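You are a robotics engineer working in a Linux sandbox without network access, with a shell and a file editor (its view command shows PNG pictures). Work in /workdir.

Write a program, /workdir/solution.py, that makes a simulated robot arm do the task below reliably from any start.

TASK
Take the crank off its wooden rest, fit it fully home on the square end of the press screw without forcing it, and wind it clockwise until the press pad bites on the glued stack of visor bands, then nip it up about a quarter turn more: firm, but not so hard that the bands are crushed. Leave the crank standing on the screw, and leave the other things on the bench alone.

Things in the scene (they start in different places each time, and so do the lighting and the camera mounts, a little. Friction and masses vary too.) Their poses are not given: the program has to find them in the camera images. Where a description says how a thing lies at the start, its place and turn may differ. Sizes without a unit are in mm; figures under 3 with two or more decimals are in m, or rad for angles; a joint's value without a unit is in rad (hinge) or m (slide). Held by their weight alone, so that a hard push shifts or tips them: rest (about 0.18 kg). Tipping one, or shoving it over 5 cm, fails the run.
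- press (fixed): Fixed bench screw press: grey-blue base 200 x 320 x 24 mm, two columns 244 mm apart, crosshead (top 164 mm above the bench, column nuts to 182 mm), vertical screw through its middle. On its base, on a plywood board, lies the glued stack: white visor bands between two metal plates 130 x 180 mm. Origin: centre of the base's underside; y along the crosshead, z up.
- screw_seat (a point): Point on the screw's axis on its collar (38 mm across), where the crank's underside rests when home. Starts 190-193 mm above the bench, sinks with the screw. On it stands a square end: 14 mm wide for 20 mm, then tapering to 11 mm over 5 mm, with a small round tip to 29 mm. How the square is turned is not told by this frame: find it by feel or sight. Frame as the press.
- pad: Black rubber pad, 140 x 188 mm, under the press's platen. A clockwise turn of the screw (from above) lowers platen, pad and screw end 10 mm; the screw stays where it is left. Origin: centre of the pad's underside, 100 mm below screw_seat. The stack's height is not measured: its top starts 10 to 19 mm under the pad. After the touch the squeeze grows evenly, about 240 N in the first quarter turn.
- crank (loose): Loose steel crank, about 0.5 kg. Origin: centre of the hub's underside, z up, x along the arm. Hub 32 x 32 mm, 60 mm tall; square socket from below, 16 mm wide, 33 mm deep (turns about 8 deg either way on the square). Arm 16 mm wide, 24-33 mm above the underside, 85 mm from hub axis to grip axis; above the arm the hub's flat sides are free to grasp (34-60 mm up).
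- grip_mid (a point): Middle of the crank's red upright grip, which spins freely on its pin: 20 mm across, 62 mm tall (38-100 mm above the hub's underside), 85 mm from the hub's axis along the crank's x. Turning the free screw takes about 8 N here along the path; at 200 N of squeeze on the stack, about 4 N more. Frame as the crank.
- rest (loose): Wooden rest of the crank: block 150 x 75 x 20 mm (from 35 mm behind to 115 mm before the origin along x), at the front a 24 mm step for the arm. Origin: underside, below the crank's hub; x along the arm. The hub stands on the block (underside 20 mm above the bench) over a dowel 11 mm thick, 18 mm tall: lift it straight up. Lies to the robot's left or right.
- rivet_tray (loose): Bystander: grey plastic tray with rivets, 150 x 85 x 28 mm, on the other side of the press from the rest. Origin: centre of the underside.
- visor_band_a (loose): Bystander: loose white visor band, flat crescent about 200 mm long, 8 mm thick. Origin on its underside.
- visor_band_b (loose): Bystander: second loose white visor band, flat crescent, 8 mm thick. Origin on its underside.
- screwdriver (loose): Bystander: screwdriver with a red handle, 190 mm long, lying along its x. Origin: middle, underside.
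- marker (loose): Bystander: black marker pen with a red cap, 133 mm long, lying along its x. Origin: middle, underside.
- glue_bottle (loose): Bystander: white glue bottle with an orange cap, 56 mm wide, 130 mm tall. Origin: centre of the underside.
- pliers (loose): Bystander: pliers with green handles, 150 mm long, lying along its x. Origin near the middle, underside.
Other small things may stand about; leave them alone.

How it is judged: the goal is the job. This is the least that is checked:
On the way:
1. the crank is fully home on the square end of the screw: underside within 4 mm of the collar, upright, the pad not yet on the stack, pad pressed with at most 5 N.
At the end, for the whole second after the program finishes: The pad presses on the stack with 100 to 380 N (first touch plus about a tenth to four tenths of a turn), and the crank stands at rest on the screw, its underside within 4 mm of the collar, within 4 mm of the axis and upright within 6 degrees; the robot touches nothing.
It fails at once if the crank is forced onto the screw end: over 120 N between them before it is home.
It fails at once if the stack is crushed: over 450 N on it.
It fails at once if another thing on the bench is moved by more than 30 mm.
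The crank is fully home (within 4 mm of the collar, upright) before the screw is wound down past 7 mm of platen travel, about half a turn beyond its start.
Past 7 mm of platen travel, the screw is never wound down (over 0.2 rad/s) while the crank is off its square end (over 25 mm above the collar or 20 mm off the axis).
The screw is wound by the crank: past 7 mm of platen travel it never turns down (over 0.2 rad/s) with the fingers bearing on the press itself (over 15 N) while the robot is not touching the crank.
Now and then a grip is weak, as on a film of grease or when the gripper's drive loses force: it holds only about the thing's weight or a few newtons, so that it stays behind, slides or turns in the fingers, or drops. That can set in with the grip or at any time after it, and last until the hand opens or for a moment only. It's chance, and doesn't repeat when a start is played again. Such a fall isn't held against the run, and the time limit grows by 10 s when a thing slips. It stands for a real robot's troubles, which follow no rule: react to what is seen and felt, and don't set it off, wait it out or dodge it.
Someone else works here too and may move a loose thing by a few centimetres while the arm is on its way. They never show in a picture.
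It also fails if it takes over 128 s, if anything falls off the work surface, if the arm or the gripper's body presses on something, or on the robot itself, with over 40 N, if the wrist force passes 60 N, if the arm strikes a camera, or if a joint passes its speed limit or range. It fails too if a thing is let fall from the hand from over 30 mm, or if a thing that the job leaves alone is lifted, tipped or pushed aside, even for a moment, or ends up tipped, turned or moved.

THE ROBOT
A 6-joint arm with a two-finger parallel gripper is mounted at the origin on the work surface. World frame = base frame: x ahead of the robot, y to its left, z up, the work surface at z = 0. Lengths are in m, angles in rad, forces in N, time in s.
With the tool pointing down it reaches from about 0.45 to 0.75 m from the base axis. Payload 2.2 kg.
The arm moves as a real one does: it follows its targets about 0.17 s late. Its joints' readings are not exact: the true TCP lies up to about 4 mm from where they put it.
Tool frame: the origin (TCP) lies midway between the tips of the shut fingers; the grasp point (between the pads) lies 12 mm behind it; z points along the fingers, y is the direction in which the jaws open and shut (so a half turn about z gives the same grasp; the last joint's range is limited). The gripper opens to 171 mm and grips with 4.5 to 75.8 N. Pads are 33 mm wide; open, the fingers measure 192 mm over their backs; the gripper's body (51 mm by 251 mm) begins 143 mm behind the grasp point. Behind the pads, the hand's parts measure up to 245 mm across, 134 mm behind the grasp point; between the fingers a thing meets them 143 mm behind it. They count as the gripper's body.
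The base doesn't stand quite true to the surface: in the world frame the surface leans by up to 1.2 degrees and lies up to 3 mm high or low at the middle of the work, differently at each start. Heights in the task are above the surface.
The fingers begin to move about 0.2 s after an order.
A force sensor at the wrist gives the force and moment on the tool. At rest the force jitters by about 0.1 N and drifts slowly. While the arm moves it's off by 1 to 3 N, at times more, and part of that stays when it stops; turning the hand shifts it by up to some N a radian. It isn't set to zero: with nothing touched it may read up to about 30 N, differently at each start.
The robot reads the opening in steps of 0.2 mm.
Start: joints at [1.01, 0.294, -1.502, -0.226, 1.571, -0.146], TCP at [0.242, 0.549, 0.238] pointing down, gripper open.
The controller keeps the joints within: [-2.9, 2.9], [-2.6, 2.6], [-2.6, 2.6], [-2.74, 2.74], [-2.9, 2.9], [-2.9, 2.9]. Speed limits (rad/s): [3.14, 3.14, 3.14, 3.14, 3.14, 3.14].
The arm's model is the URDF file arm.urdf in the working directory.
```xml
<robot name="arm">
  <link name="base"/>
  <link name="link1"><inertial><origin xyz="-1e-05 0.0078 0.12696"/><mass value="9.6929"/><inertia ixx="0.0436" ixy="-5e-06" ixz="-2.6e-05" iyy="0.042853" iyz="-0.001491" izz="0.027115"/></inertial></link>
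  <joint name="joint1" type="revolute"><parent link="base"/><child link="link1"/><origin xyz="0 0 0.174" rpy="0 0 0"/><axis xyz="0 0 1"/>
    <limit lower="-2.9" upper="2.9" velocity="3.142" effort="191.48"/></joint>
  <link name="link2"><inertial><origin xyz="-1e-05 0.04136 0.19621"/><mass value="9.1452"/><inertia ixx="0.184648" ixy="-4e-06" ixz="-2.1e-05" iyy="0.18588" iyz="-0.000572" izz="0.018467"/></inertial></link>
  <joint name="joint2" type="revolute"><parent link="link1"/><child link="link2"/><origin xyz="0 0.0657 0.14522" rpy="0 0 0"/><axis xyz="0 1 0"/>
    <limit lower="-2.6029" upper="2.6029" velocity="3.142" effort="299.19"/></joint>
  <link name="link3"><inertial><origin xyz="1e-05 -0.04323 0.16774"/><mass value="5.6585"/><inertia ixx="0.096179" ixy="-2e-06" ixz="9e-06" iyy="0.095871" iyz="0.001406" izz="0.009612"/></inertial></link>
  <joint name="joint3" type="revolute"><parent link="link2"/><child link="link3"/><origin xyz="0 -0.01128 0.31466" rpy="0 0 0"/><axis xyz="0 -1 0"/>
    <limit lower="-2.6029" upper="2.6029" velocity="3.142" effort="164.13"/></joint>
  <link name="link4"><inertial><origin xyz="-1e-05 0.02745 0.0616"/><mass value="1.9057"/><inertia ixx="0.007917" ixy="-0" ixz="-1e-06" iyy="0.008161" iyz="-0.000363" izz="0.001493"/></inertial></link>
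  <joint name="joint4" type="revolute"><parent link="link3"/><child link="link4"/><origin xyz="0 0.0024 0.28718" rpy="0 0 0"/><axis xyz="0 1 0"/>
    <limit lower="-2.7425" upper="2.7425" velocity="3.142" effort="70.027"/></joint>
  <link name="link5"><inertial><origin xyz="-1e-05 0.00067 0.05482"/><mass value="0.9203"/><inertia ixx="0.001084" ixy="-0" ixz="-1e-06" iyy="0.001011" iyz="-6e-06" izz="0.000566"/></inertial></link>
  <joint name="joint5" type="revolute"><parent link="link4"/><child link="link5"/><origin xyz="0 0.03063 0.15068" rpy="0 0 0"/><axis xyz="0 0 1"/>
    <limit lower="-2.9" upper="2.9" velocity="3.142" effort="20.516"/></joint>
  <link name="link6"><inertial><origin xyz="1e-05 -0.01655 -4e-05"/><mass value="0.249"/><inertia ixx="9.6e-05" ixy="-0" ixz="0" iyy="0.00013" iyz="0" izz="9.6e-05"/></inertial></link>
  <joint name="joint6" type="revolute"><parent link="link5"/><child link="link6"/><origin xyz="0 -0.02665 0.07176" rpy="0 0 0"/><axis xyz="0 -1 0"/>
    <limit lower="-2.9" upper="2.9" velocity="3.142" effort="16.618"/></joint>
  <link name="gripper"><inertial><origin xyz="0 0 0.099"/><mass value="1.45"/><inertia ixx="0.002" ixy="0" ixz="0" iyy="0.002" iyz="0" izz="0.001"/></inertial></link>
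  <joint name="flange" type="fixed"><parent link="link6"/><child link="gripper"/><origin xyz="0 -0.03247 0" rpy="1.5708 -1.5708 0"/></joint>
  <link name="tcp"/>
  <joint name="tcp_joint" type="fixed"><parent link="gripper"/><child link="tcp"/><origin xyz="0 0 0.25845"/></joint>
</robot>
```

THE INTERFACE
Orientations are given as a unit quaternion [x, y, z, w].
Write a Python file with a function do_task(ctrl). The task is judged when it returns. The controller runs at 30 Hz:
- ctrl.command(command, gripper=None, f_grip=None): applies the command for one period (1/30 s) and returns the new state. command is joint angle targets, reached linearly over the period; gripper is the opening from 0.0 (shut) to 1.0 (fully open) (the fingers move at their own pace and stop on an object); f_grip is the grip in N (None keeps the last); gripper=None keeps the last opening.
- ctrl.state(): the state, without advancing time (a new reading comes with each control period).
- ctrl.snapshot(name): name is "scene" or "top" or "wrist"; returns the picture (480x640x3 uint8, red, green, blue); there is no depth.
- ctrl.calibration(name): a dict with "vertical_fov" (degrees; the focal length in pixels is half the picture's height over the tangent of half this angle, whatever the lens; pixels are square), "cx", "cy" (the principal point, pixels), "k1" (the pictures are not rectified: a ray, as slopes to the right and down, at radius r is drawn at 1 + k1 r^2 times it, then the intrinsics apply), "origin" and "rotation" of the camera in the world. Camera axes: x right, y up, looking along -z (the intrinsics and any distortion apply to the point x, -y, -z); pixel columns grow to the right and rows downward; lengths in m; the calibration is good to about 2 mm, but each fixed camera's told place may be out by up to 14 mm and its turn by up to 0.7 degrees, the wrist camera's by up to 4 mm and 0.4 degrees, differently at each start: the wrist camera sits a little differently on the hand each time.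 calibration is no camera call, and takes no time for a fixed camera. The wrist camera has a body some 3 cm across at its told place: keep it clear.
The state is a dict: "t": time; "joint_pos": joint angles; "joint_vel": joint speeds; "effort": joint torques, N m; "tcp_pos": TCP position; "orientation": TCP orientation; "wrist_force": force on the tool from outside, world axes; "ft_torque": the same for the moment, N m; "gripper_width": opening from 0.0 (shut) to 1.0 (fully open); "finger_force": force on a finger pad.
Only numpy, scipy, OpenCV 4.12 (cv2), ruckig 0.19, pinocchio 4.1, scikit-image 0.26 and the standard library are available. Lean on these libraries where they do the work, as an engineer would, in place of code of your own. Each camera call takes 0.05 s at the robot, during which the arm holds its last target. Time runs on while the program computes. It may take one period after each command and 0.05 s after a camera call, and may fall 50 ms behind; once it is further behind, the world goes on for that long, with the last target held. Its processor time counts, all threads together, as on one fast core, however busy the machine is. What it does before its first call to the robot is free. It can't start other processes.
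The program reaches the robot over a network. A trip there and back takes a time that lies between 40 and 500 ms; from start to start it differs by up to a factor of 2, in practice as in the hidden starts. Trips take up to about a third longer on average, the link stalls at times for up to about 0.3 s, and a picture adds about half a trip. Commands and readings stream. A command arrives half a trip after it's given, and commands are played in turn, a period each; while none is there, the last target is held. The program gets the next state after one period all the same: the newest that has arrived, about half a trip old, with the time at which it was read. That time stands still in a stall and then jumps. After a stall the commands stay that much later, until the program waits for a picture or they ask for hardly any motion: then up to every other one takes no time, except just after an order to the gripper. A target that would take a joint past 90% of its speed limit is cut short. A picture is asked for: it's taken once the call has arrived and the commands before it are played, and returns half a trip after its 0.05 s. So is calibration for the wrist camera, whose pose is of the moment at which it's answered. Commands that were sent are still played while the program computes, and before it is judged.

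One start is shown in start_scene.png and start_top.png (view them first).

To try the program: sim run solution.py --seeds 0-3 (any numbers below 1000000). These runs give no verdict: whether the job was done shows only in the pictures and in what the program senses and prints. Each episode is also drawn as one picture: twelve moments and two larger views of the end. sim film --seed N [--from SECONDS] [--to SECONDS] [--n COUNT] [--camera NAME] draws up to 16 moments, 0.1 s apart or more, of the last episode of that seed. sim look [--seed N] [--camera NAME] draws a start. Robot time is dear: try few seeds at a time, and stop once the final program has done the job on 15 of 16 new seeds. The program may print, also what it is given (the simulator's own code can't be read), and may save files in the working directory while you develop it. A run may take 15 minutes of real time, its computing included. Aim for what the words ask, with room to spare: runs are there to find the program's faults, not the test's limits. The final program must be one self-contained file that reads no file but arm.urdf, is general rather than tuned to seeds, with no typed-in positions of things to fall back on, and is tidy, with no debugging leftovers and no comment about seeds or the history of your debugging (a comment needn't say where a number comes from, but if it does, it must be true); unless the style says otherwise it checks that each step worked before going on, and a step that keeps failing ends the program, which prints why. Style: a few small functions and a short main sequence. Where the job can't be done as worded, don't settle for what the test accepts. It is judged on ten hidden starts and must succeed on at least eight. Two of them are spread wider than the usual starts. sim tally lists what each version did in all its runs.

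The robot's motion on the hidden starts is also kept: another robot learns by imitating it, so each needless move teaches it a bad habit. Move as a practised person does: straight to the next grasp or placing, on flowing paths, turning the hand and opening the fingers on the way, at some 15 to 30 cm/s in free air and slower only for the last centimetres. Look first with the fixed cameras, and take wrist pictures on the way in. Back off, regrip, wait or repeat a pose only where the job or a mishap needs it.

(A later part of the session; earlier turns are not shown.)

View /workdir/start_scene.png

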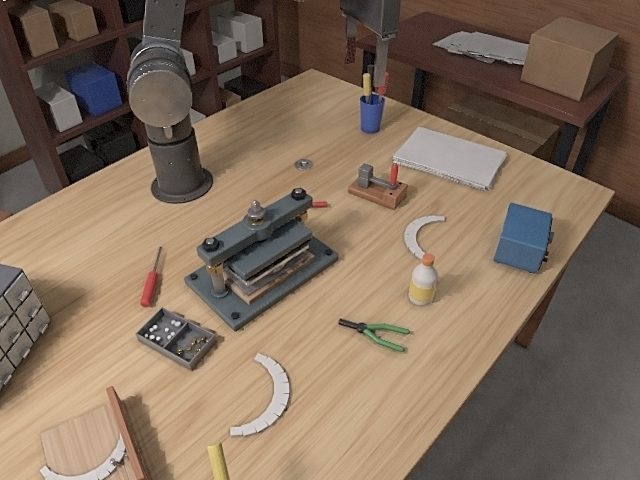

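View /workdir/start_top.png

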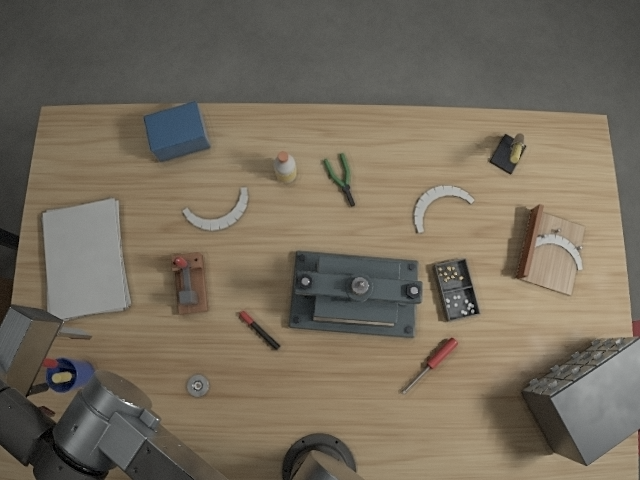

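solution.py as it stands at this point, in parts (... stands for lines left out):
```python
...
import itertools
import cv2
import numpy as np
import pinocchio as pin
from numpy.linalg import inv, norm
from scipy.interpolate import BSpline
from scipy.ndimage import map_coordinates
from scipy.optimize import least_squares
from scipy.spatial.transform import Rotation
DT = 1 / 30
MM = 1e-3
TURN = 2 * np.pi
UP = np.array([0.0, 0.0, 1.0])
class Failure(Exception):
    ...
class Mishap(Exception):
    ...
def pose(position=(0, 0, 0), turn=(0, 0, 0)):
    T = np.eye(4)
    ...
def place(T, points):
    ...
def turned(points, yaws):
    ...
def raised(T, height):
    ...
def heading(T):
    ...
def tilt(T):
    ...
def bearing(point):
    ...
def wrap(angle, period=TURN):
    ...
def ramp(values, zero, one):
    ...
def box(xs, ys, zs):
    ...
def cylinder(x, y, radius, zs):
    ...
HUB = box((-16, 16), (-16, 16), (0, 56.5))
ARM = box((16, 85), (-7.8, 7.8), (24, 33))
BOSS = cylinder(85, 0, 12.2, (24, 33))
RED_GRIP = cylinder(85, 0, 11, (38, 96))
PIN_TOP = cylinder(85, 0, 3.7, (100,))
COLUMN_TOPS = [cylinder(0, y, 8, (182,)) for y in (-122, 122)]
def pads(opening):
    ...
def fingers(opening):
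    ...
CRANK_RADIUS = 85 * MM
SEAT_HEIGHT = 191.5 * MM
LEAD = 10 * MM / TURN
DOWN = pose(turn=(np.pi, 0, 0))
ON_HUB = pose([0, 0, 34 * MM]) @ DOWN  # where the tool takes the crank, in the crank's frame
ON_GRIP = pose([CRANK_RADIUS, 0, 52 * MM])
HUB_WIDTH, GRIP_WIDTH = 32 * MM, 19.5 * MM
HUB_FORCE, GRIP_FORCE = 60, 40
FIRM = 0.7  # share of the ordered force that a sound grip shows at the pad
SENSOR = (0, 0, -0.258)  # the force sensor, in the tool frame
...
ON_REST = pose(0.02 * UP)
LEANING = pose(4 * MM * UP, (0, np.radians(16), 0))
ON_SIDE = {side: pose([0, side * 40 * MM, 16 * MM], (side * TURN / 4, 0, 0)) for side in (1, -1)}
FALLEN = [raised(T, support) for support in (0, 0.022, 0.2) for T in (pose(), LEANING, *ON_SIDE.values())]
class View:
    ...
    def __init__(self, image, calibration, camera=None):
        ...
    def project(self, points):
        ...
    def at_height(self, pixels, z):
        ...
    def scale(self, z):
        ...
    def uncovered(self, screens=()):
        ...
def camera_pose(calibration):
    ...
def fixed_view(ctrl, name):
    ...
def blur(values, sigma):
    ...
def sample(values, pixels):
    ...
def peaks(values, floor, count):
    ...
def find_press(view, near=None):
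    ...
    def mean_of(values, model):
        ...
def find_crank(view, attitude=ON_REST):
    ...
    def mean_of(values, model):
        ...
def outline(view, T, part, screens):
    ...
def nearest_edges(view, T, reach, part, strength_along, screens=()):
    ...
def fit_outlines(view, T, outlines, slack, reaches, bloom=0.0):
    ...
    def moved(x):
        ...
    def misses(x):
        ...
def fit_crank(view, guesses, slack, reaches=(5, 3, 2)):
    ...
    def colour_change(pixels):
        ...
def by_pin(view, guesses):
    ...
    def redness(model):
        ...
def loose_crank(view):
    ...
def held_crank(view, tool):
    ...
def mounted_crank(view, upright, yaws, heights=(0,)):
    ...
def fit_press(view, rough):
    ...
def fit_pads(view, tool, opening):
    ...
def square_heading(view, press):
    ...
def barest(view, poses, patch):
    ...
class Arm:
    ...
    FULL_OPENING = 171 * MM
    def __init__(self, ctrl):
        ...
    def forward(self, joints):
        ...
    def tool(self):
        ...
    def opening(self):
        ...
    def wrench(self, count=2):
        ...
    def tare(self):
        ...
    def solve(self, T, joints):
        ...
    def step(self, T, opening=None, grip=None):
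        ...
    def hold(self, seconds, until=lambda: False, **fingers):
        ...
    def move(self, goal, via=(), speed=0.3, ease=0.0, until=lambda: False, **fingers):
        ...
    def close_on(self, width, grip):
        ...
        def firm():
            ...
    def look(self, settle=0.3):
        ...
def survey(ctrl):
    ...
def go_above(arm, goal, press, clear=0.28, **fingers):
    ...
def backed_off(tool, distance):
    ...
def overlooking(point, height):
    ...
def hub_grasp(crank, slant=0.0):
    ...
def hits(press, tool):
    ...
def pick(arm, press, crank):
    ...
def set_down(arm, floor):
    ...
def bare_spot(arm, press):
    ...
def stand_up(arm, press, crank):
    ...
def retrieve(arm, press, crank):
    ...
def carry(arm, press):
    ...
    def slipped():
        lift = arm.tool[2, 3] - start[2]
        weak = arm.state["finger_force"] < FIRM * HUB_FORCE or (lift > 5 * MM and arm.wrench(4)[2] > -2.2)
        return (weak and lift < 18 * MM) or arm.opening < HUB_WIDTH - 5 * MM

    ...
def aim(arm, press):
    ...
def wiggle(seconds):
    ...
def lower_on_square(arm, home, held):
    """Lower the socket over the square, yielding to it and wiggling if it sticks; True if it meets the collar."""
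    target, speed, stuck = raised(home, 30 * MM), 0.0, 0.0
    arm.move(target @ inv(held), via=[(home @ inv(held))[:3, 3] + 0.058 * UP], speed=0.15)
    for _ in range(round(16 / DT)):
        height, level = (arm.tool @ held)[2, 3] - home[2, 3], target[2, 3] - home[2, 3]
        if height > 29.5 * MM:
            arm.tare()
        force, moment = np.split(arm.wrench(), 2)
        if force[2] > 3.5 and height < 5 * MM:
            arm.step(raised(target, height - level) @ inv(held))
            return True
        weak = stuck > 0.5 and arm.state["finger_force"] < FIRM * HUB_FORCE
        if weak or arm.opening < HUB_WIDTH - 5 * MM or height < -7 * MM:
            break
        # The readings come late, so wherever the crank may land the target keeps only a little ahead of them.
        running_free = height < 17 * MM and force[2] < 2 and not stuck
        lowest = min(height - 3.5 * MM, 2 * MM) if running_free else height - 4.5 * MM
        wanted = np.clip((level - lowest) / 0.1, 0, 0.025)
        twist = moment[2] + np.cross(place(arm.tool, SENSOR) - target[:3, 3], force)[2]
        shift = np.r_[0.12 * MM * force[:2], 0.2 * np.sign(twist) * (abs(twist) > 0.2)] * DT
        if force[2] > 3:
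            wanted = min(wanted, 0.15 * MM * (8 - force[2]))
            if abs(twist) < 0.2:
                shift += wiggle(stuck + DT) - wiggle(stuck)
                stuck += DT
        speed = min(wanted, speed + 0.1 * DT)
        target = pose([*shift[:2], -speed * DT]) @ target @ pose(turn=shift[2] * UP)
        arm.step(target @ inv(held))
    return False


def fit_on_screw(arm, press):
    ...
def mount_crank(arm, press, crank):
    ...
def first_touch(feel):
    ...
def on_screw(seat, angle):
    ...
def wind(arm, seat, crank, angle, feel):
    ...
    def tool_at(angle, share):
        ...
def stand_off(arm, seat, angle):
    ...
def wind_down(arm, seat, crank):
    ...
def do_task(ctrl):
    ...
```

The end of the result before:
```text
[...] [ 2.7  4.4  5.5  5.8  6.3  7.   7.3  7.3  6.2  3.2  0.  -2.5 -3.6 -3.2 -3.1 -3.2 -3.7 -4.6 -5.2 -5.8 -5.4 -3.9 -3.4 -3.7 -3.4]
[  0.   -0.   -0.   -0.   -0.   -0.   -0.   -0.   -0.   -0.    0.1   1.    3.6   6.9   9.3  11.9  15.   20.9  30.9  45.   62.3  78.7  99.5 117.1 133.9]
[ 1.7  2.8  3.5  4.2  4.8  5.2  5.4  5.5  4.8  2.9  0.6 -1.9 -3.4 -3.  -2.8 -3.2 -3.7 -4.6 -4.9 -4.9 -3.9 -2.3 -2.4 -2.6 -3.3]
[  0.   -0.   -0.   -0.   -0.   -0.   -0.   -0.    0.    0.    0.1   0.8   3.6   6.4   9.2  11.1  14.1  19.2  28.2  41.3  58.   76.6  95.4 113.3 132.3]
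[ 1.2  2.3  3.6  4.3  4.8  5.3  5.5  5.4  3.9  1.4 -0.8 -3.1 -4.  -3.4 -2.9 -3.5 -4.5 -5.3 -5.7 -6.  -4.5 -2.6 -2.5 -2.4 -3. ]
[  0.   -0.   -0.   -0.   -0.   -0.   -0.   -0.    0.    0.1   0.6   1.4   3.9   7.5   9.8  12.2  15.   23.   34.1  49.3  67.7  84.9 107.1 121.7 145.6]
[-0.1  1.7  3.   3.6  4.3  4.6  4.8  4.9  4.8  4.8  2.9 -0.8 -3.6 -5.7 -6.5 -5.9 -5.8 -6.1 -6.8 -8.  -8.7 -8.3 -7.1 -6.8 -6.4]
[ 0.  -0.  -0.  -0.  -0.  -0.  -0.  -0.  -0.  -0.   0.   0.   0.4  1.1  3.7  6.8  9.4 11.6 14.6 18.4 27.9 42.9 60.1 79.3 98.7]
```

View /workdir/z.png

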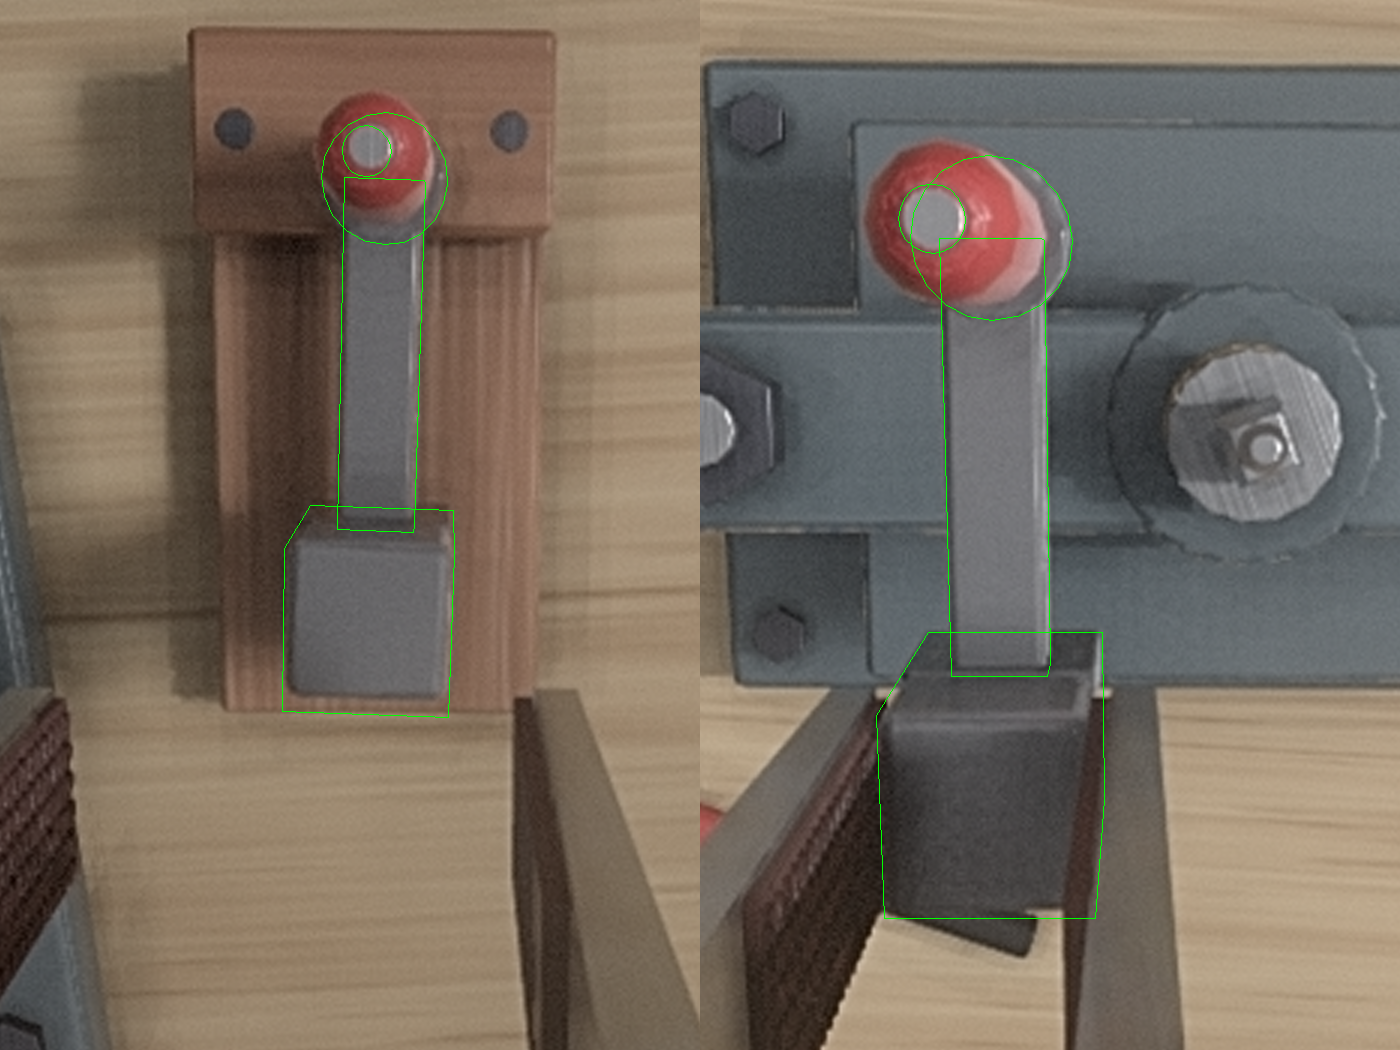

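```bash
cd /workdir && cat > dev/t41.py <<'E'
import sys,pickle,glob,numpy as np
sys.path.insert(0,'/workdir')
from solution import *
np.set_printoptions(precision=2,suppress=True,linewidth=220)
T=lambda st: pose(st['tcp_pos'],Rotation.from_quat(st['orientation']).as_rotvec())
R=[];seen_=set()
for f in sorted(glob.glob('dev/logs/*.pkl'))[11:]:
    L=pickle.load(open(f,'rb')); m=inv(T(L['steps'][0][3]))@camera_pose(L['cal']['wrist'])
    fits=[x for x in L['marks'] if x[0]=='fit']; car=[x for x in L['marks'] if x[0]=='carry']
    if len(fits)!=1 or len(car)!=1 or not any(x[0]=='wind' for x in L['marks']) or '843266' in f: continue
    i=fits[-1][1]; W=[s for s in L['shots'] if s[0]=='wrist']
    def V(w): 
        v=View(w[1],L['cal']['wrist'],T(w[2])@m); v.hand=[place(T(w[2]),x) for x in fingers(w[2]['gripper_width']*.171)]; return v
    qs=[]
    for w in W[:2]:
        v=View(w[1],L['cal']['wrist'],T(w[2])@m); seen,q=fit_pads(v,T(w[2]),w[2]['gripper_width']*.171); qs.append(q)
        if q>.6: m=inv(seen)@v.camera; break
    a,b=W[1],W[2]
    p=find_press(View(L['shots'][0][1],L['cal']['top'])); v=V(a); P,_=fit_press(v,find_press(v,p)); tool=T(a[2])
    true=(P[2,3]+SEAT_HEIGHT-(T(b[2])[2,3]-.034))*1e3   # crank underside relative to nominal hold
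    G=T(L['steps'][car[0][1]][3])@inv(ON_HUB)
    v0=V(W[0]); c,q=fit_crank(v0,find_crank(v0)[:1],(10,10,5,.6,.6,6),(10,5,3,2))
    ray=place(c,[.06,0,.04])-v0.camera[:3,3]; ray/=norm(ray)
    c2,q2=fit_crank(v0,[pose(d*MM*ray)@c for d in (-7,0,7)],(3,3,3,.6,.6,2),(3,2))
    pivot = pose(47 * MM * UP); turns = [pivot @ pose(turn=(0, np.radians(sag), 0)) @ inv(pivot) for sag in range(-3, 40)]
    hs=[]
    for sh in (((0, 0), (1.5, 5), (0, -9), (0, -16)),((0, 0), (1.5, 5), (0,-5),(0, -10), (0, -16))):
        g=[by_pin(v,[tool@inv(ON_HUB)@pose([x*MM,0,z*MM])@t for t in turns]) for x,z in sh]
        h,qh=fit_crank(v,g,(4,1,6,.5,2,.5)); hs+=[(inv(tool@inv(ON_HUB))@h)[2,3]*1e3-true,qh]
    R.append([true,(c[2,3]-G[2,3])*1e3-true,q,(c2[2,3]-G[2,3])*1e3-true,q2,*hs]); print(f[-11:-4],np.array(R[-1]),np.array(qs))
print(np.mean(R,0),'\n',np.std(R,0))
E
python dev/t41.py
```

```text
8453184 [ 2.16 -1.39  0.9   0.49  0.92 -0.07  0.92 -0.07  0.92] [0.92]
8713537 [-0.03 -0.02  0.92  2.67  0.94  0.18  0.96  0.18  0.96] [0.85]
8713629 [-0.08  0.01  0.93  1.77  0.93  1.61  0.91  1.61  0.91] [0.93]
8716094 [ 1.25 -0.98  0.9   1.17  0.91 -0.79  0.92 -0.79  0.92] [0.9]
8718373 [ 1.56 -1.19  0.9   0.69  0.92  0.23  0.91  0.23  0.91] [0.92]
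8816214 [-0.18  0.48  0.91  2.08  0.91  1.94  0.92  1.94  0.92] [0.85]
8819811 [1.27 0.05 0.93 4.28 0.92 0.83 0.91 0.83 0.91] [0.93]
8822073 [ 0.97  4.35  0.9  -1.24  0.91  1.14  0.92  1.14  0.92] [0.91]
8823389 [-1.13  1.07  0.89  2.63  0.88  1.93  0.92  1.93  0.92] [0.92]
8843187 [-0.48  0.42  0.88  2.19  0.9   0.98  0.92  0.98  0.92] [0.89]
8848293 [0.04 0.22 0.94 2.73 0.95 1.43 0.92 1.43 0.92] [0.91]
8851409 [ 1.07 -1.12  0.92  0.97  0.92  0.79  0.94  0.79  0.94] [0.76]
8853465 [-0.45 -0.56  0.89 -2.49  0.89  0.4   0.87  1.89  0.87] [0.86]
9263802 [ 1.86 -1.4   0.92  0.93  0.92 -0.62  0.9  -0.62  0.9 ] [0.88]
9268529 [-3.43  1.61  0.89  4.6   0.95  1.58  0.91  1.58  0.91] [0.84]
9284576 [-0.15  1.74  0.92  1.57  0.94  1.75  0.91  1.75  0.91] [0.89]
9607407 [ 4.42 -4.94  0.92 -4.31  0.91  0.53  0.91  0.53  0.91] [0.86]
9642297 [-2.9   2.39  0.93  5.87  0.93  2.43  0.9   2.43  0.9 ] [0.89]
9677141 [-0.1  -0.43  0.92  2.    0.94  0.67  0.92  0.67  0.92] [0.87]
9710577 [-1.04  0.48  0.9   2.66  0.91 -0.15  0.92 -0.15  0.92] [0.9]
0325652 [-0.16 -0.49  0.91  1.23  0.92  0.89  0.9   0.89  0.9 ] [0.88]
0839503 [ 0.04 -0.57  0.91 -0.52  0.91 -0.23  0.91 -0.23  0.91] [0.9]
0840286 [-8.54  8.23  0.9   9.58  0.91  4.31  0.87  4.31  0.87] [0.88]
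[-0.18  0.35  0.91  1.81  0.92  0.95  0.91  1.01  0.91] 
 [2.38 2.38 0.02 2.72 0.02 1.1  0.02 1.11 0.02]
```

```bash
cd /workdir && python - <<'E'
s=open('solution.py').read()
def rep(a,b):
    global s
    assert s.count(a)==1,(s.count(a),a)
    s=s.replace(a,b)
rep("arm.wrench(4)[2] > -2.2","arm.wrench(4)[2] > -1")
rep("force[2] > 3.5 and height < 5 * MM","force[2] > 3.5 and height < 7 * MM")
open('solution.py','w').write(s)
E
sed -n 596,720p solution.py; sim run solution.py --seeds 200-207 | sed 's/(forces smoothed.*limit)//'
```

```text


def carry(arm, press):
    """Ease the crank off its dowel and bring it beside the screw, where the camera sees both."""
    goal = press @ pose([-0.035, 0.04, 0.25]) @ ON_HUB
    start = arm.target[:3, 3]
    way = goal[:3, 3] - start
    clear = start + way * np.clip(1 - 0.27 / norm(way[:2]), 0, 0.4)

    def slipped():
        lift = arm.tool[2, 3] - start[2]
        weak = arm.state["finger_force"] < FIRM * HUB_FORCE or (lift > 5 * MM and arm.wrench(4)[2] > -1)
        return (weak and lift < 18 * MM) or arm.opening < HUB_WIDTH - 5 * MM

    via = [start + min(0.09, way[2]) * UP, np.r_[clear[:2], goal[2, 3] + 0.01]]
    if not arm.move(goal, via, ease=0.018, until=slipped):
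        raise Mishap("the crank slipped on the way to the press")


def aim(arm, press):
    """Return the crank's pose when home on the square (None if the press isn't seen), and its pose in the hand."""
    view = arm.look()
    held, rough = held_crank(view, arm.tool), find_press(view, near=press)
    press, match = (None, 0) if rough is None else fit_press(view, rough)
    if match < 0.8:
        return None, held
    yaw = heading(press) + wrap(square_heading(view, press) - heading(press), TURN / 4)
    return pose(press[:3, 3] + SEAT_HEIGHT * UP, yaw * UP), held


def wiggle(seconds):
    """Offset of the crank while it feels for the square: a small circle, and ever wider twists to and fro."""
    radius = 1.5 * MM * ramp(seconds, 0, 1)
    yaw = np.interp(seconds, (0, 0.8, 3, 6.6, 12), (0, 0.2, -0.35, 0.55, -0.8))
    return np.array([radius * np.cos(4 * seconds), radius * np.sin(4 * seconds), yaw])


def lower_on_square(arm, home, held):
    """Lower the socket over the square, yielding to it and wiggling if it sticks; True if it meets the collar."""
    target, speed, stuck = raised(home, 30 * MM), 0.0, 0.0
    arm.move(target @ inv(held), via=[(home @ inv(held))[:3, 3] + 0.058 * UP], speed=0.15)
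    for _ in range(round(16 / DT)):
        height, level = (arm.tool @ held)[2, 3] - home[2, 3], target[2, 3] - home[2, 3]
        if height > 29.5 * MM:
            arm.tare()
        force, moment = np.split(arm.wrench(), 2)
        if force[2] > 3.5 and height < 7 * MM:
            arm.step(raised(target, height - level) @ inv(held))
            return True
        weak = stuck > 0.5 and arm.state["finger_force"] < FIRM * HUB_FORCE
        if weak or arm.opening < HUB_WIDTH - 5 * MM or height < -7 * MM:
            break
        # The readings come late, so wherever the crank may land the target keeps only a little ahead of them.
        running_free = height < 17 * MM and force[2] < 2 and not stuck
        lowest = min(height - 3.5 * MM, 2 * MM) if running_free else height - 4.5 * MM
        wanted = np.clip((level - lowest) / 0.1, 0, 0.025)
        twist = moment[2] + np.cross(place(arm.tool, SENSOR) - target[:3, 3], force)[2]
        shift = np.r_[0.12 * MM * force[:2], 0.2 * np.sign(twist) * (abs(twist) > 0.2)] * DT
        if force[2] > 3:
            wanted = min(wanted, 0.15 * MM * (8 - force[2]))
            if abs(twist) < 0.2:
                shift += wiggle(stuck + DT) - wiggle(stuck)
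                stuck += DT
        speed = min(wanted, speed + 0.1 * DT)
        target = pose([*shift[:2], -speed * DT]) @ target @ pose(turn=shift[2] * UP)
        arm.step(target @ inv(held))
    return False


def fit_on_screw(arm, press):
    """Fit the held crank and let go; return its pose when home and upright, and its pose as it stands."""
    beside = arm.target
    for attempt in range(2):
        if attempt:
            above = np.r_[arm.target[:2, 3], beside[2, 3]]
            arm.move(beside @ pose([0, -0.012, 0]), via=[above, above], speed=0.08)
        home, held = aim(arm, press)
        if home is None:
            continue
        landed = lower_on_square(arm, home, held)
        crank = arm.target @ held
        seat = pose(np.r_[home[:2, 3], crank[2, 3] if landed else home[2, 3]], heading(crank) * UP)
        if not landed:  # it may have slid home through the fingers
            crank = mounted_crank(arm.look(), seat, range(-4, 5), np.arange(0, 30, 6) * MM)
            if crank is None or crank[2, 3] > seat[2, 3] + 5 * MM:
                print("the crank sticks on the square; trying again")
                continue
        arm.hold(0.3, opening=0.05)
        crank = mounted_crank(arm.look(), seat, range(-4, 5))
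        if crank is None or crank[2, 3] > seat[2, 3] + 5 * MM:
            raise Mishap("the crank does not stand home on the screw")
        return seat, crank
    raise Mishap("the crank does not go on the square")


def mount_crank(arm, press, crank):
    """Pick the crank up and fit it on the screw, starting afresh after a mishap."""
    for _ in range(5):
        try:
            picked = pick(arm, press, crank)
            if picked is None:
                raise Mishap("the crank is not where it was seen")
            crank = picked
            if tilt(crank) > 0.5:
                crank = stand_up(arm, press, crank)
                continue
            carry(arm, press)
            return fit_on_screw(arm, press)
        except Mishap as mishap:
            print(mishap)
            crank = retrieve(arm, press, crank)
    raise Failure("the crank could not be fitted")


# ------------------------------------------------------------------ winding

def first_touch(feel):
    """From (angle, handle force) pairs: the angle at which the force began to climb, or None while it is level."""
    if not feel or feel[-1][0] < 0.7 * TURN:
        return None
    angles, forces = np.array(feel).T
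    knees = angles[-1] - np.arange(0.02, 0.45, 0.005) * TURN
    past = np.maximum(angles - knees[:, None], 0) / TURN
    # The free screw's force is level, but for a wave from the sensor's offset.
    level = np.c_[np.ones_like(angles), np.cos(angles), np.sin(angles)]
seed 200: ran (30.66 s, 0.18 s of it while the program computed)
  peaks : {'wrist_N': 22.72, 'joint_speed': 0.4}
  printed:
    done: the stack is nipped and the crank stands on the screw
seed 201: ran (28.75 s, 0.23 s of it while the program computed)
  peaks : {'wrist_N': 25.36, 'joint_speed': 0.38}
  printed:
    done: the stack is nipped and the crank stands on the screw
seed 202: ran (30.43 s, 0.18 s of it while the program computed)
  peaks : {'wrist_N': 21.01, 'joint_speed': 0.4}
  printed:
    done: the stack is nipped and the crank stands on the screw
seed 203: ran (30.02 s, 0.18 s of it while the program computed)
  peaks : {'wrist_N': 24.29, 'joint_speed': 0.33}
  printed:
    done: the stack is nipped and the crank stands on the screw
seed 204: ran (29.74 s, 0.2 s of it while the program computed)
  peaks : {'wrist_N': 38.8, 'joint_speed': 0.42}
  printed:
    done: the stack is nipped and the crank stands on the screw
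seed 205: ran (29.52 s, 0.26 s of it while the program computed)
  peaks : {'wrist_N': 33.31, 'joint_speed': 0.37}
  printed:
    done: the stack is nipped and the crank stands on the screw
seed 206: ran (35.33 s, 0.17 s of it while the program computed)
  peaks : {'wrist_N': 27.01, 'joint_speed': 0.28}
  printed:
    the crank slipped on the way to the press
    done: the stack is nipped and the crank stands on the screw
seed 207: ran (36.88 s, 0.18 s of it while the program computed)
  peaks : {'wrist_N': 23.15, 'joint_speed': 0.34}
  printed:
    the crank slipped on the way to the press
    done: the stack is nipped and the crank stands on the screw
seed 200 drawn, picture: /workdir/pics/film_70_200.png
seed 201 drawn, picture: /workdir/pics/film_70_201.png
seed 202 drawn, picture: /workdir/pics/film_70_202.png
seed 203 drawn, picture: /workdir/pics/film_70_203.png
seed 204 drawn, picture: /workdir/pics/film_70_204.png
seed 205 drawn, picture: /workdir/pics/film_70_205.png
seed 206 drawn, picture: /workdir/pics/film_70_206.png
seed 207 drawn, picture: /workdir/pics/film_70_207.png
8 run
```

```bash
cd /workdir && sim film --seed 206 --from 4.5 --to 12 --n 16 --camera wrist; sim film --seed 207 --from 4.5 --to 12 --n 16 --camera wrist
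```

```text
picture: /workdir/pics/part_2_206.png
picture: /workdir/pics/part_3_207.png
```

View /workdir/pics/part_2_206.png

View /workdir/pics/part_3_207.png

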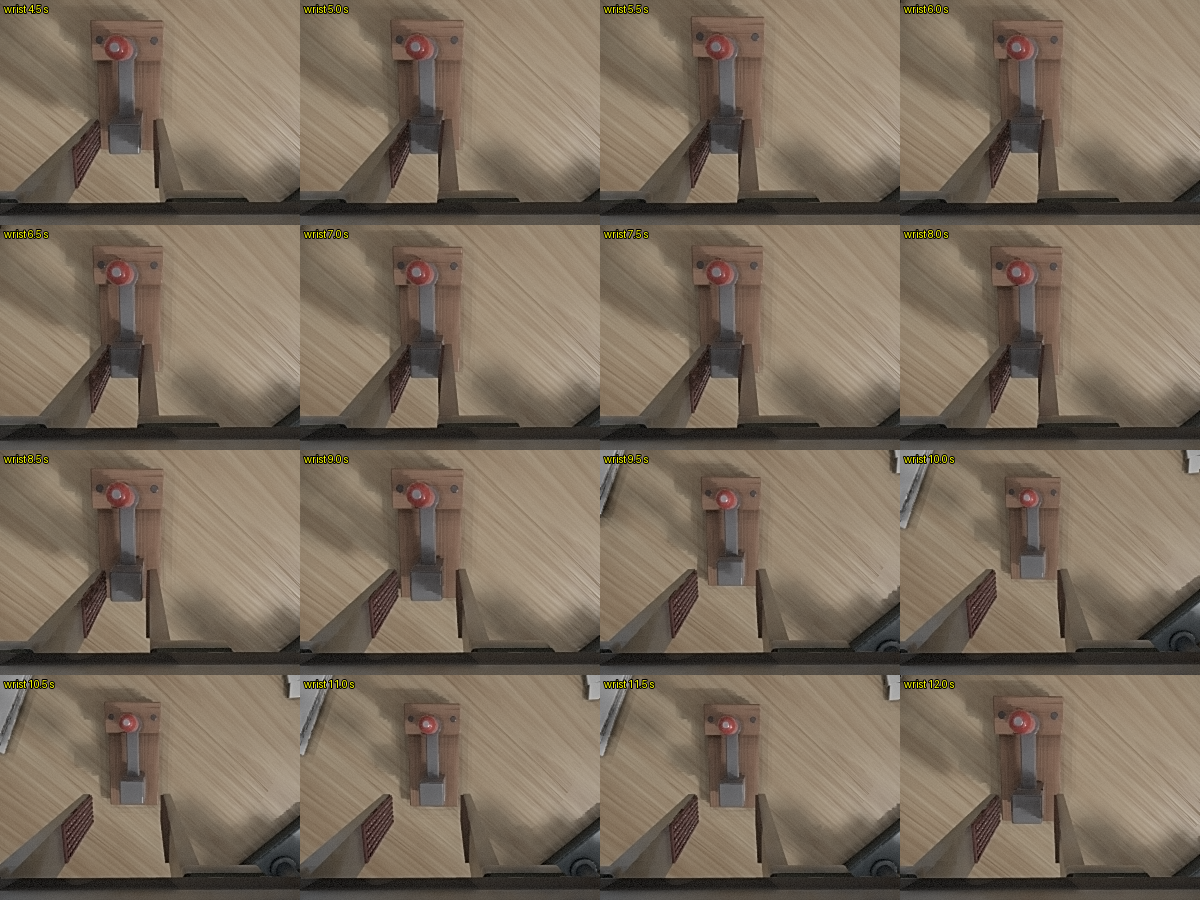

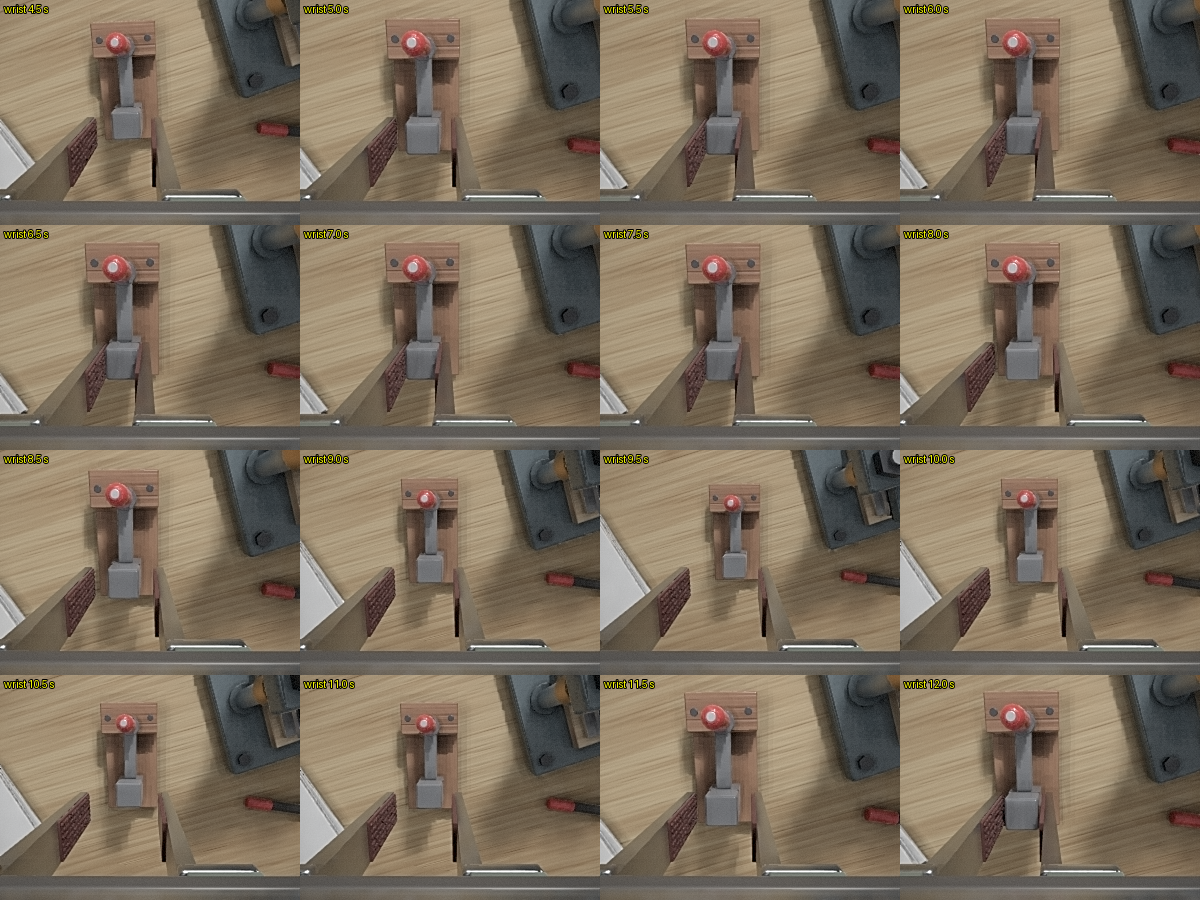

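```bash
cd /workdir && cat > dev/t42.py <<'E'
import pickle,glob,numpy as np
np.set_printoptions(precision=0,suppress=True,linewidth=220)
for f in sorted(glob.glob('dev/logs/*.pkl'))[24:]:
    L=pickle.load(open(f,'rb')); ff=np.array([s[3]['finger_force'] for s in L['steps']])
    for n,i,k in L['marks']:
        if n=='carry': print(f[-11:-4],ff[i-5:i+24])
E
python dev/t42.py
```

```text
9263802 [ 0.  0.  0.  0. 60. 60. 60. 60. 60. 60. 60. 60. 60. 60. 60. 60. 60. 60. 60. 60. 60. 60. 60. 60. 60. 60. 60. 60. 60.]
9268529 [ 0.  0.  0.  0. 60. 60. 60. 60. 60. 60. 60. 60. 60. 60. 60. 60. 60. 60. 60. 60. 60. 60. 60. 60. 60. 60. 60. 60. 60.]
9284576 [ 0.  0.  0.  0. 60. 60. 60. 60. 60. 60. 60. 60. 60. 60. 60. 60. 60. 60. 60. 60. 60. 60. 60. 60. 60. 60. 60. 60. 60.]
9314993 [ 0.  0.  0.  0. 60. 60. 60. 60. 60. 60. 60. 60. 60. 60. 60. 60. 60. 60. 60. 60. 60. 60. 60. 60. 60. 60. 60. 60. 60.]
9314993 [ 0.  0.  0.  9. 60. 60. 60. 60. 60. 30. 23. 21. 21. 21. 21. 21. 21. 21. 21. 21. 21. 21. 21. 21. 21. 21. 21. 21. 21.]
9314993 [ 0.  0.  0.  0. 60. 60. 60. 60. 60. 60. 60. 60. 60. 60. 60. 60. 60. 60. 60. 60. 60. 60. 60. 60. 60. 60. 60. 60. 60.]
9607407 [ 0.  0.  0.  0. 60. 60. 60. 60. 60. 60. 60. 60. 60. 60. 60. 60. 60. 60. 60. 60. 60. 60. 60. 60. 60. 60. 60. 60. 60.]
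9642297 [ 0.  0.  0.  1. 60. 60. 60. 60. 60. 60. 60. 60. 60. 60. 60. 60. 60. 60. 60. 60. 60. 60. 60. 60. 60. 60. 60. 60. 60.]
9677141 [ 0.  0.  0.  0. 60. 60. 60. 60. 60. 60. 60. 60. 60. 60. 60. 60. 60. 60. 60. 60. 60. 60. 60. 60. 60. 60. 60. 60. 60.]
9710577 [ 0.  0.  0.  0. 60. 60. 60. 60. 60. 60. 60. 60. 60. 60. 60. 60. 60. 60. 60. 60. 60. 60. 60. 60. 60. 60. 60. 60. 60.]
9794906 [ 0.  0.  0.  0. 60. 60. 60. 60. 60. 60. 60. 60. 60. 60. 60. 60. 60. 60. 60. 60. 60. 60. 60. 60. 60. 60. 60. 60. 60.]
9794906 [ 0.  0.  0.  1. 60. 60. 60. 60. 60. 60. 60. 60. 60. 60. 60. 60. 60. 60. 60. 60. 60. 60. 60. 60. 60. 60. 60. 60. 60.]
9843266 [ 0.  0.  0.  0. 60. 60. 60. 60. 60. 60. 60. 60. 60. 60. 60. 60. 60. 60. 60. 60. 60. 60. 60. 60. 60. 60. 60. 60. 60.]
9869083 [ 0.  0.  0.  0. 60. 60. 60. 60. 60. 60. 60. 60. 60. 60. 60. 60. 60. 60. 60. 60. 60. 60. 60. 60. 60. 60. 60. 60. 60.]
9913567 [ 0.  0.  0.  0. 60. 60. 60. 60. 60. 60. 60. 60. 60. 60. 60. 60. 60. 60. 60. 60. 60. 60. 60. 60. 60. 60. 60. 60. 60.]
9919192 [ 0.  0.  0.  0. 60. 60. 60. 60. 60. 60. 60. 60. 60. 60. 60. 60. 60. 60. 60. 60. 60. 60. 60. 60. 60. 60. 60. 60. 60.]
0243479 [ 0.  0.  0.  0. 60. 60. 60. 60. 60. 60. 60. 60. 60. 60. 60. 60. 60. 60. 60. 60. 60. 60. 60. 60. 60. 60. 60. 60. 60.]
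0243479 [ 0.  0.  0.  0. 60. 60. 60. 60. 60. 60. 60. 60. 60. 60. 60. 60. 60. 60. 60. 60. 60. 60. 60. 60. 60. 60. 60. 60. 60.]
0286680 [ 0.  0.  0.  0. 60. 60. 60. 60. 60. 60. 60. 60. 60. 60. 60. 60. 60. 60. 60. 60. 60. 60. 60. 60. 60. 60. 60. 60. 60.]
0325652 [ 0.  0.  0.  0. 60. 60. 60. 60. 60. 60. 60. 60. 60. 60. 60. 60. 60. 60. 60. 60. 60. 60. 60. 60. 60. 60. 60. 60. 60.]
0466083 [ 0.  0.  0.  0. 60. 60. 60. 60. 60. 60. 60. 60. 60. 60. 60. 60. 60. 60. 60. 60. 60. 60. 60. 60. 60. 60. 60. 60. 60.]
0466083 [ 0.  0.  0.  0. 60. 60. 60. 60. 60. 60. 60. 60. 60. 60. 60. 60. 60. 60. 60. 60. 60. 60. 60. 60. 60. 60. 60. 60. 60.]
0839503 [ 0.  0.  0.  7. 60. 60. 60. 60. 60. 60. 60. 60. 60. 60. 60. 60. 60. 60. 60. 60. 60. 60. 60. 60. 60. 60. 60. 60. 60.]
0840286 [ 0.  0.  0.  4. 60. 60. 60. 60. 60. 60. 60. 60. 60. 60. 60. 60. 60. 60. 60. 60. 60. 60. 60. 60. 60. 60. 60. 60. 60.]
```

```bash
cd /workdir && sim run solution.py --seeds 208-215 | sed 's/(forces smoothed.*limit)//'; sim tally | tail -4
```

```text
seed 208: ran (31.59 s, 0.17 s of it while the program computed)
  peaks : {'wrist_N': 23.0, 'joint_speed': 0.3}
  printed:
    done: the stack is nipped and the crank stands on the screw
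seed 209: ran (31.21 s, 0.15 s of it while the program computed)
  peaks : {'wrist_N': 23.15, 'joint_speed': 0.38}
  printed:
    done: the stack is nipped and the crank stands on the screw
seed 210: ran (29.52 s, 0.19 s of it while the program computed)
  peaks : {'wrist_N': 24.1, 'joint_speed': 0.34}
  printed:
    done: the stack is nipped and the crank stands on the screw
seed 211: ran (32.04 s, 0.27 s of it while the program computed)
  peaks : {'wrist_N': 21.67, 'joint_speed': 0.33}
  printed:
    done: the stack is nipped and the crank stands on the screw
seed 212: ran (33.13 s, 0.17 s of it while the program computed)
  peaks : {'wrist_N': 34.57, 'joint_speed': 0.3}
  printed:
    done: the stack is nipped and the crank stands on the screw
seed 213: ran (32.1 s, 0.23 s of it while the program computed)
  peaks : {'wrist_N': 27.65, 'joint_speed': 0.31}
  printed:
    done: the stack is nipped and the crank stands on the screw
seed 214: ran (33.44 s, 0.23 s of it while the program computed)
  peaks : {'wrist_N': 29.43, 'joint_speed': 0.34}
  printed:
    done: the stack is nipped and the crank stands on the screw
seed 215: ran (33.96 s, 0.16 s of it while the program computed)
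  peaks : {'wrist_N': 29.28, 'joint_speed': 0.44}
  printed:
    done: the stack is nipped and the crank stands on the screw
seed 208 drawn, picture: /workdir/pics/film_78_208.png
seed 209 drawn, picture: /workdir/pics/film_78_209.png
seed 210 drawn, picture: /workdir/pics/film_78_210.png
seed 211 drawn, picture: /workdir/pics/film_78_211.png
seed 212 drawn, picture: /workdir/pics/film_78_212.png
seed 213 drawn, picture: /workdir/pics/film_78_213.png
seed 214 drawn, picture: /workdir/pics/film_78_214.png
seed 215 drawn, picture: /workdir/pics/film_78_215.png
8 run
version 24, dev/try_a.py: 1 runs, on seeds 26; peak wrist force 49 N, highest fall 159 mm, largest shift of a thing to be left alone 7 mm
version 25, solution.py: 10 runs, on seeds 100-109; peak wrist force 39 N, highest fall 0 mm, largest shift of a thing to be left alone 3 mm
version 26, dev/try_a.py: 2 runs, on seeds 104,106; peak wrist force 28 N, highest fall 0 mm, largest shift of a thing to be left alone 1 mm
version 27, solution.py as it stands: 16 runs, on seeds 200-215; peak wrist force 39 N, highest fall 0 mm, largest shift of a thing to be left alone 2 mm
```

```bash
cd /workdir && python - <<'E'
import cv2,glob,numpy as np
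fs=sorted(glob.glob('pics/film_7[08]_2*.png'),key=lambda f:f[-7:])
ims=[cv2.putText(cv2.resize(cv2.imread(f)[675:,:600],(400,300),interpolation=cv2.INTER_AREA),f[-7:-4],(340,20),0,.6,(0,255,255),2) for f in fs]
cv2.imwrite('z.png',np.vstack([np.hstack(ims[i:i+4]) for i in range(0,16,4)]))
E
sim tally | head -30; grep -n -i "seed\|debug\|dev/" solution.py
```

View /workdir/z.png

```text
versions 1-15: 40 runs
version 16, dev/try_a.py: 1 runs, on seeds 23; peak wrist force 35 N, highest fall 0 mm, largest shift of a thing to be left alone 0 mm
version 17, dev/try_a.py: 1 runs, on seeds 24; peak wrist force 20 N, highest fall 0 mm, largest shift of a thing to be left alone 1 mm
version 18, dev/try_a.py: 1 runs, on seeds 25; peak wrist force 31 N, highest fall 0 mm, largest shift of a thing to be left alone 3 mm
version 19, dev/try_a.py: 1 runs, on seeds 26; peak wrist force 8 N, highest fall 174 mm, largest shift of a thing to be left alone 15 mm
version 20, dev/try_a.py: 2 runs, on seeds 27-28; peak wrist force 8 N, highest fall 150 mm, largest shift of a thing to be left alone 1 mm
version 21, dev/try_a.py: 1 runs, on seeds 27; peak wrist force 20 N, highest fall 137 mm, largest shift of a thing to be left alone 10 mm
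version 22, dev/try_a.py: 1 runs, on seeds 26; peak wrist force 8 N, highest fall 174 mm, largest shift of a thing to be left alone 6 mm
version 23, dev/try_b.py: 1 runs, on seeds 29; peak wrist force 33 N, highest fall 0 mm, largest shift of a thing to be left alone 1 mm
version 24, dev/try_a.py: 1 runs, on seeds 26; peak wrist force 49 N, highest fall 159 mm, largest shift of a thing to be left alone 7 mm
version 25, solution.py: 10 runs, on seeds 100-109; peak wrist force 39 N, highest fall 0 mm, largest shift of a thing to be left alone 3 mm
version 26, dev/try_a.py: 2 runs, on seeds 104,106; peak wrist force 28 N, highest fall 0 mm, largest shift of a thing to be left alone 1 mm
version 27, solution.py as it stands: 16 runs, on seeds 200-215; peak wrist force 39 N, highest fall 0 mm, largest shift of a thing to be left alone 2 mm
```

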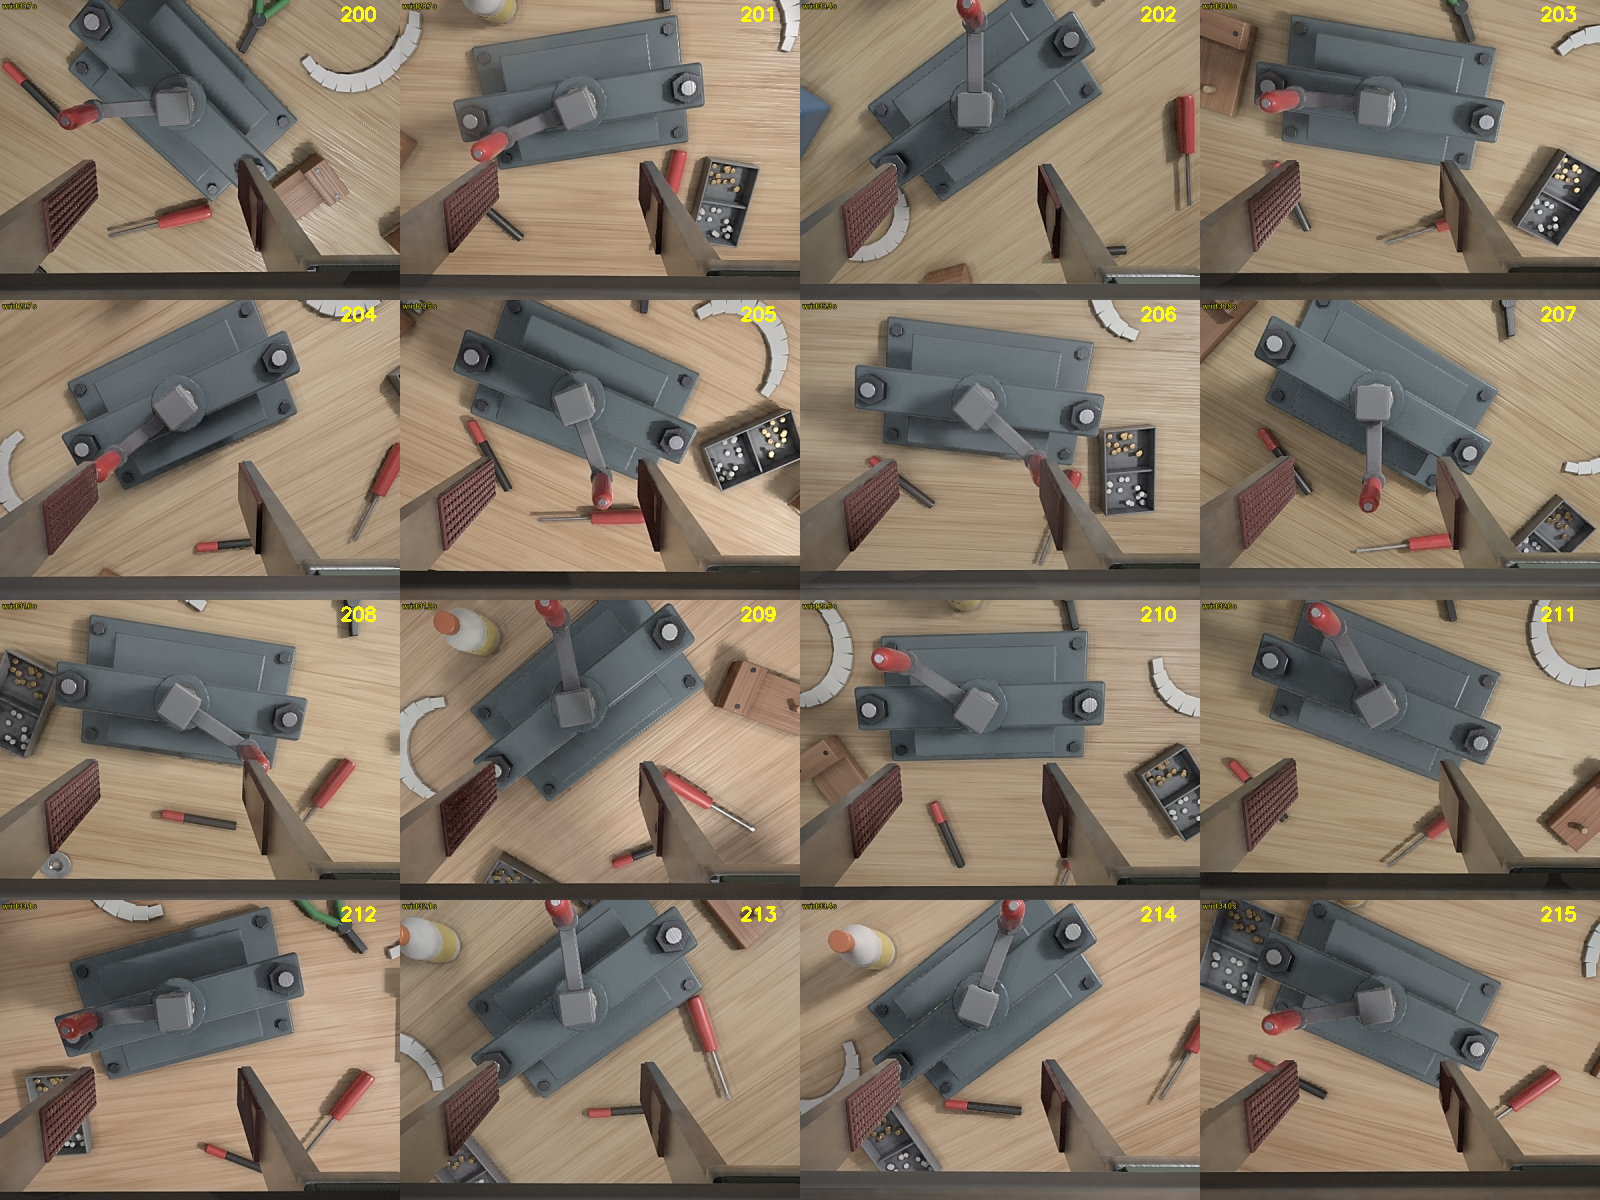

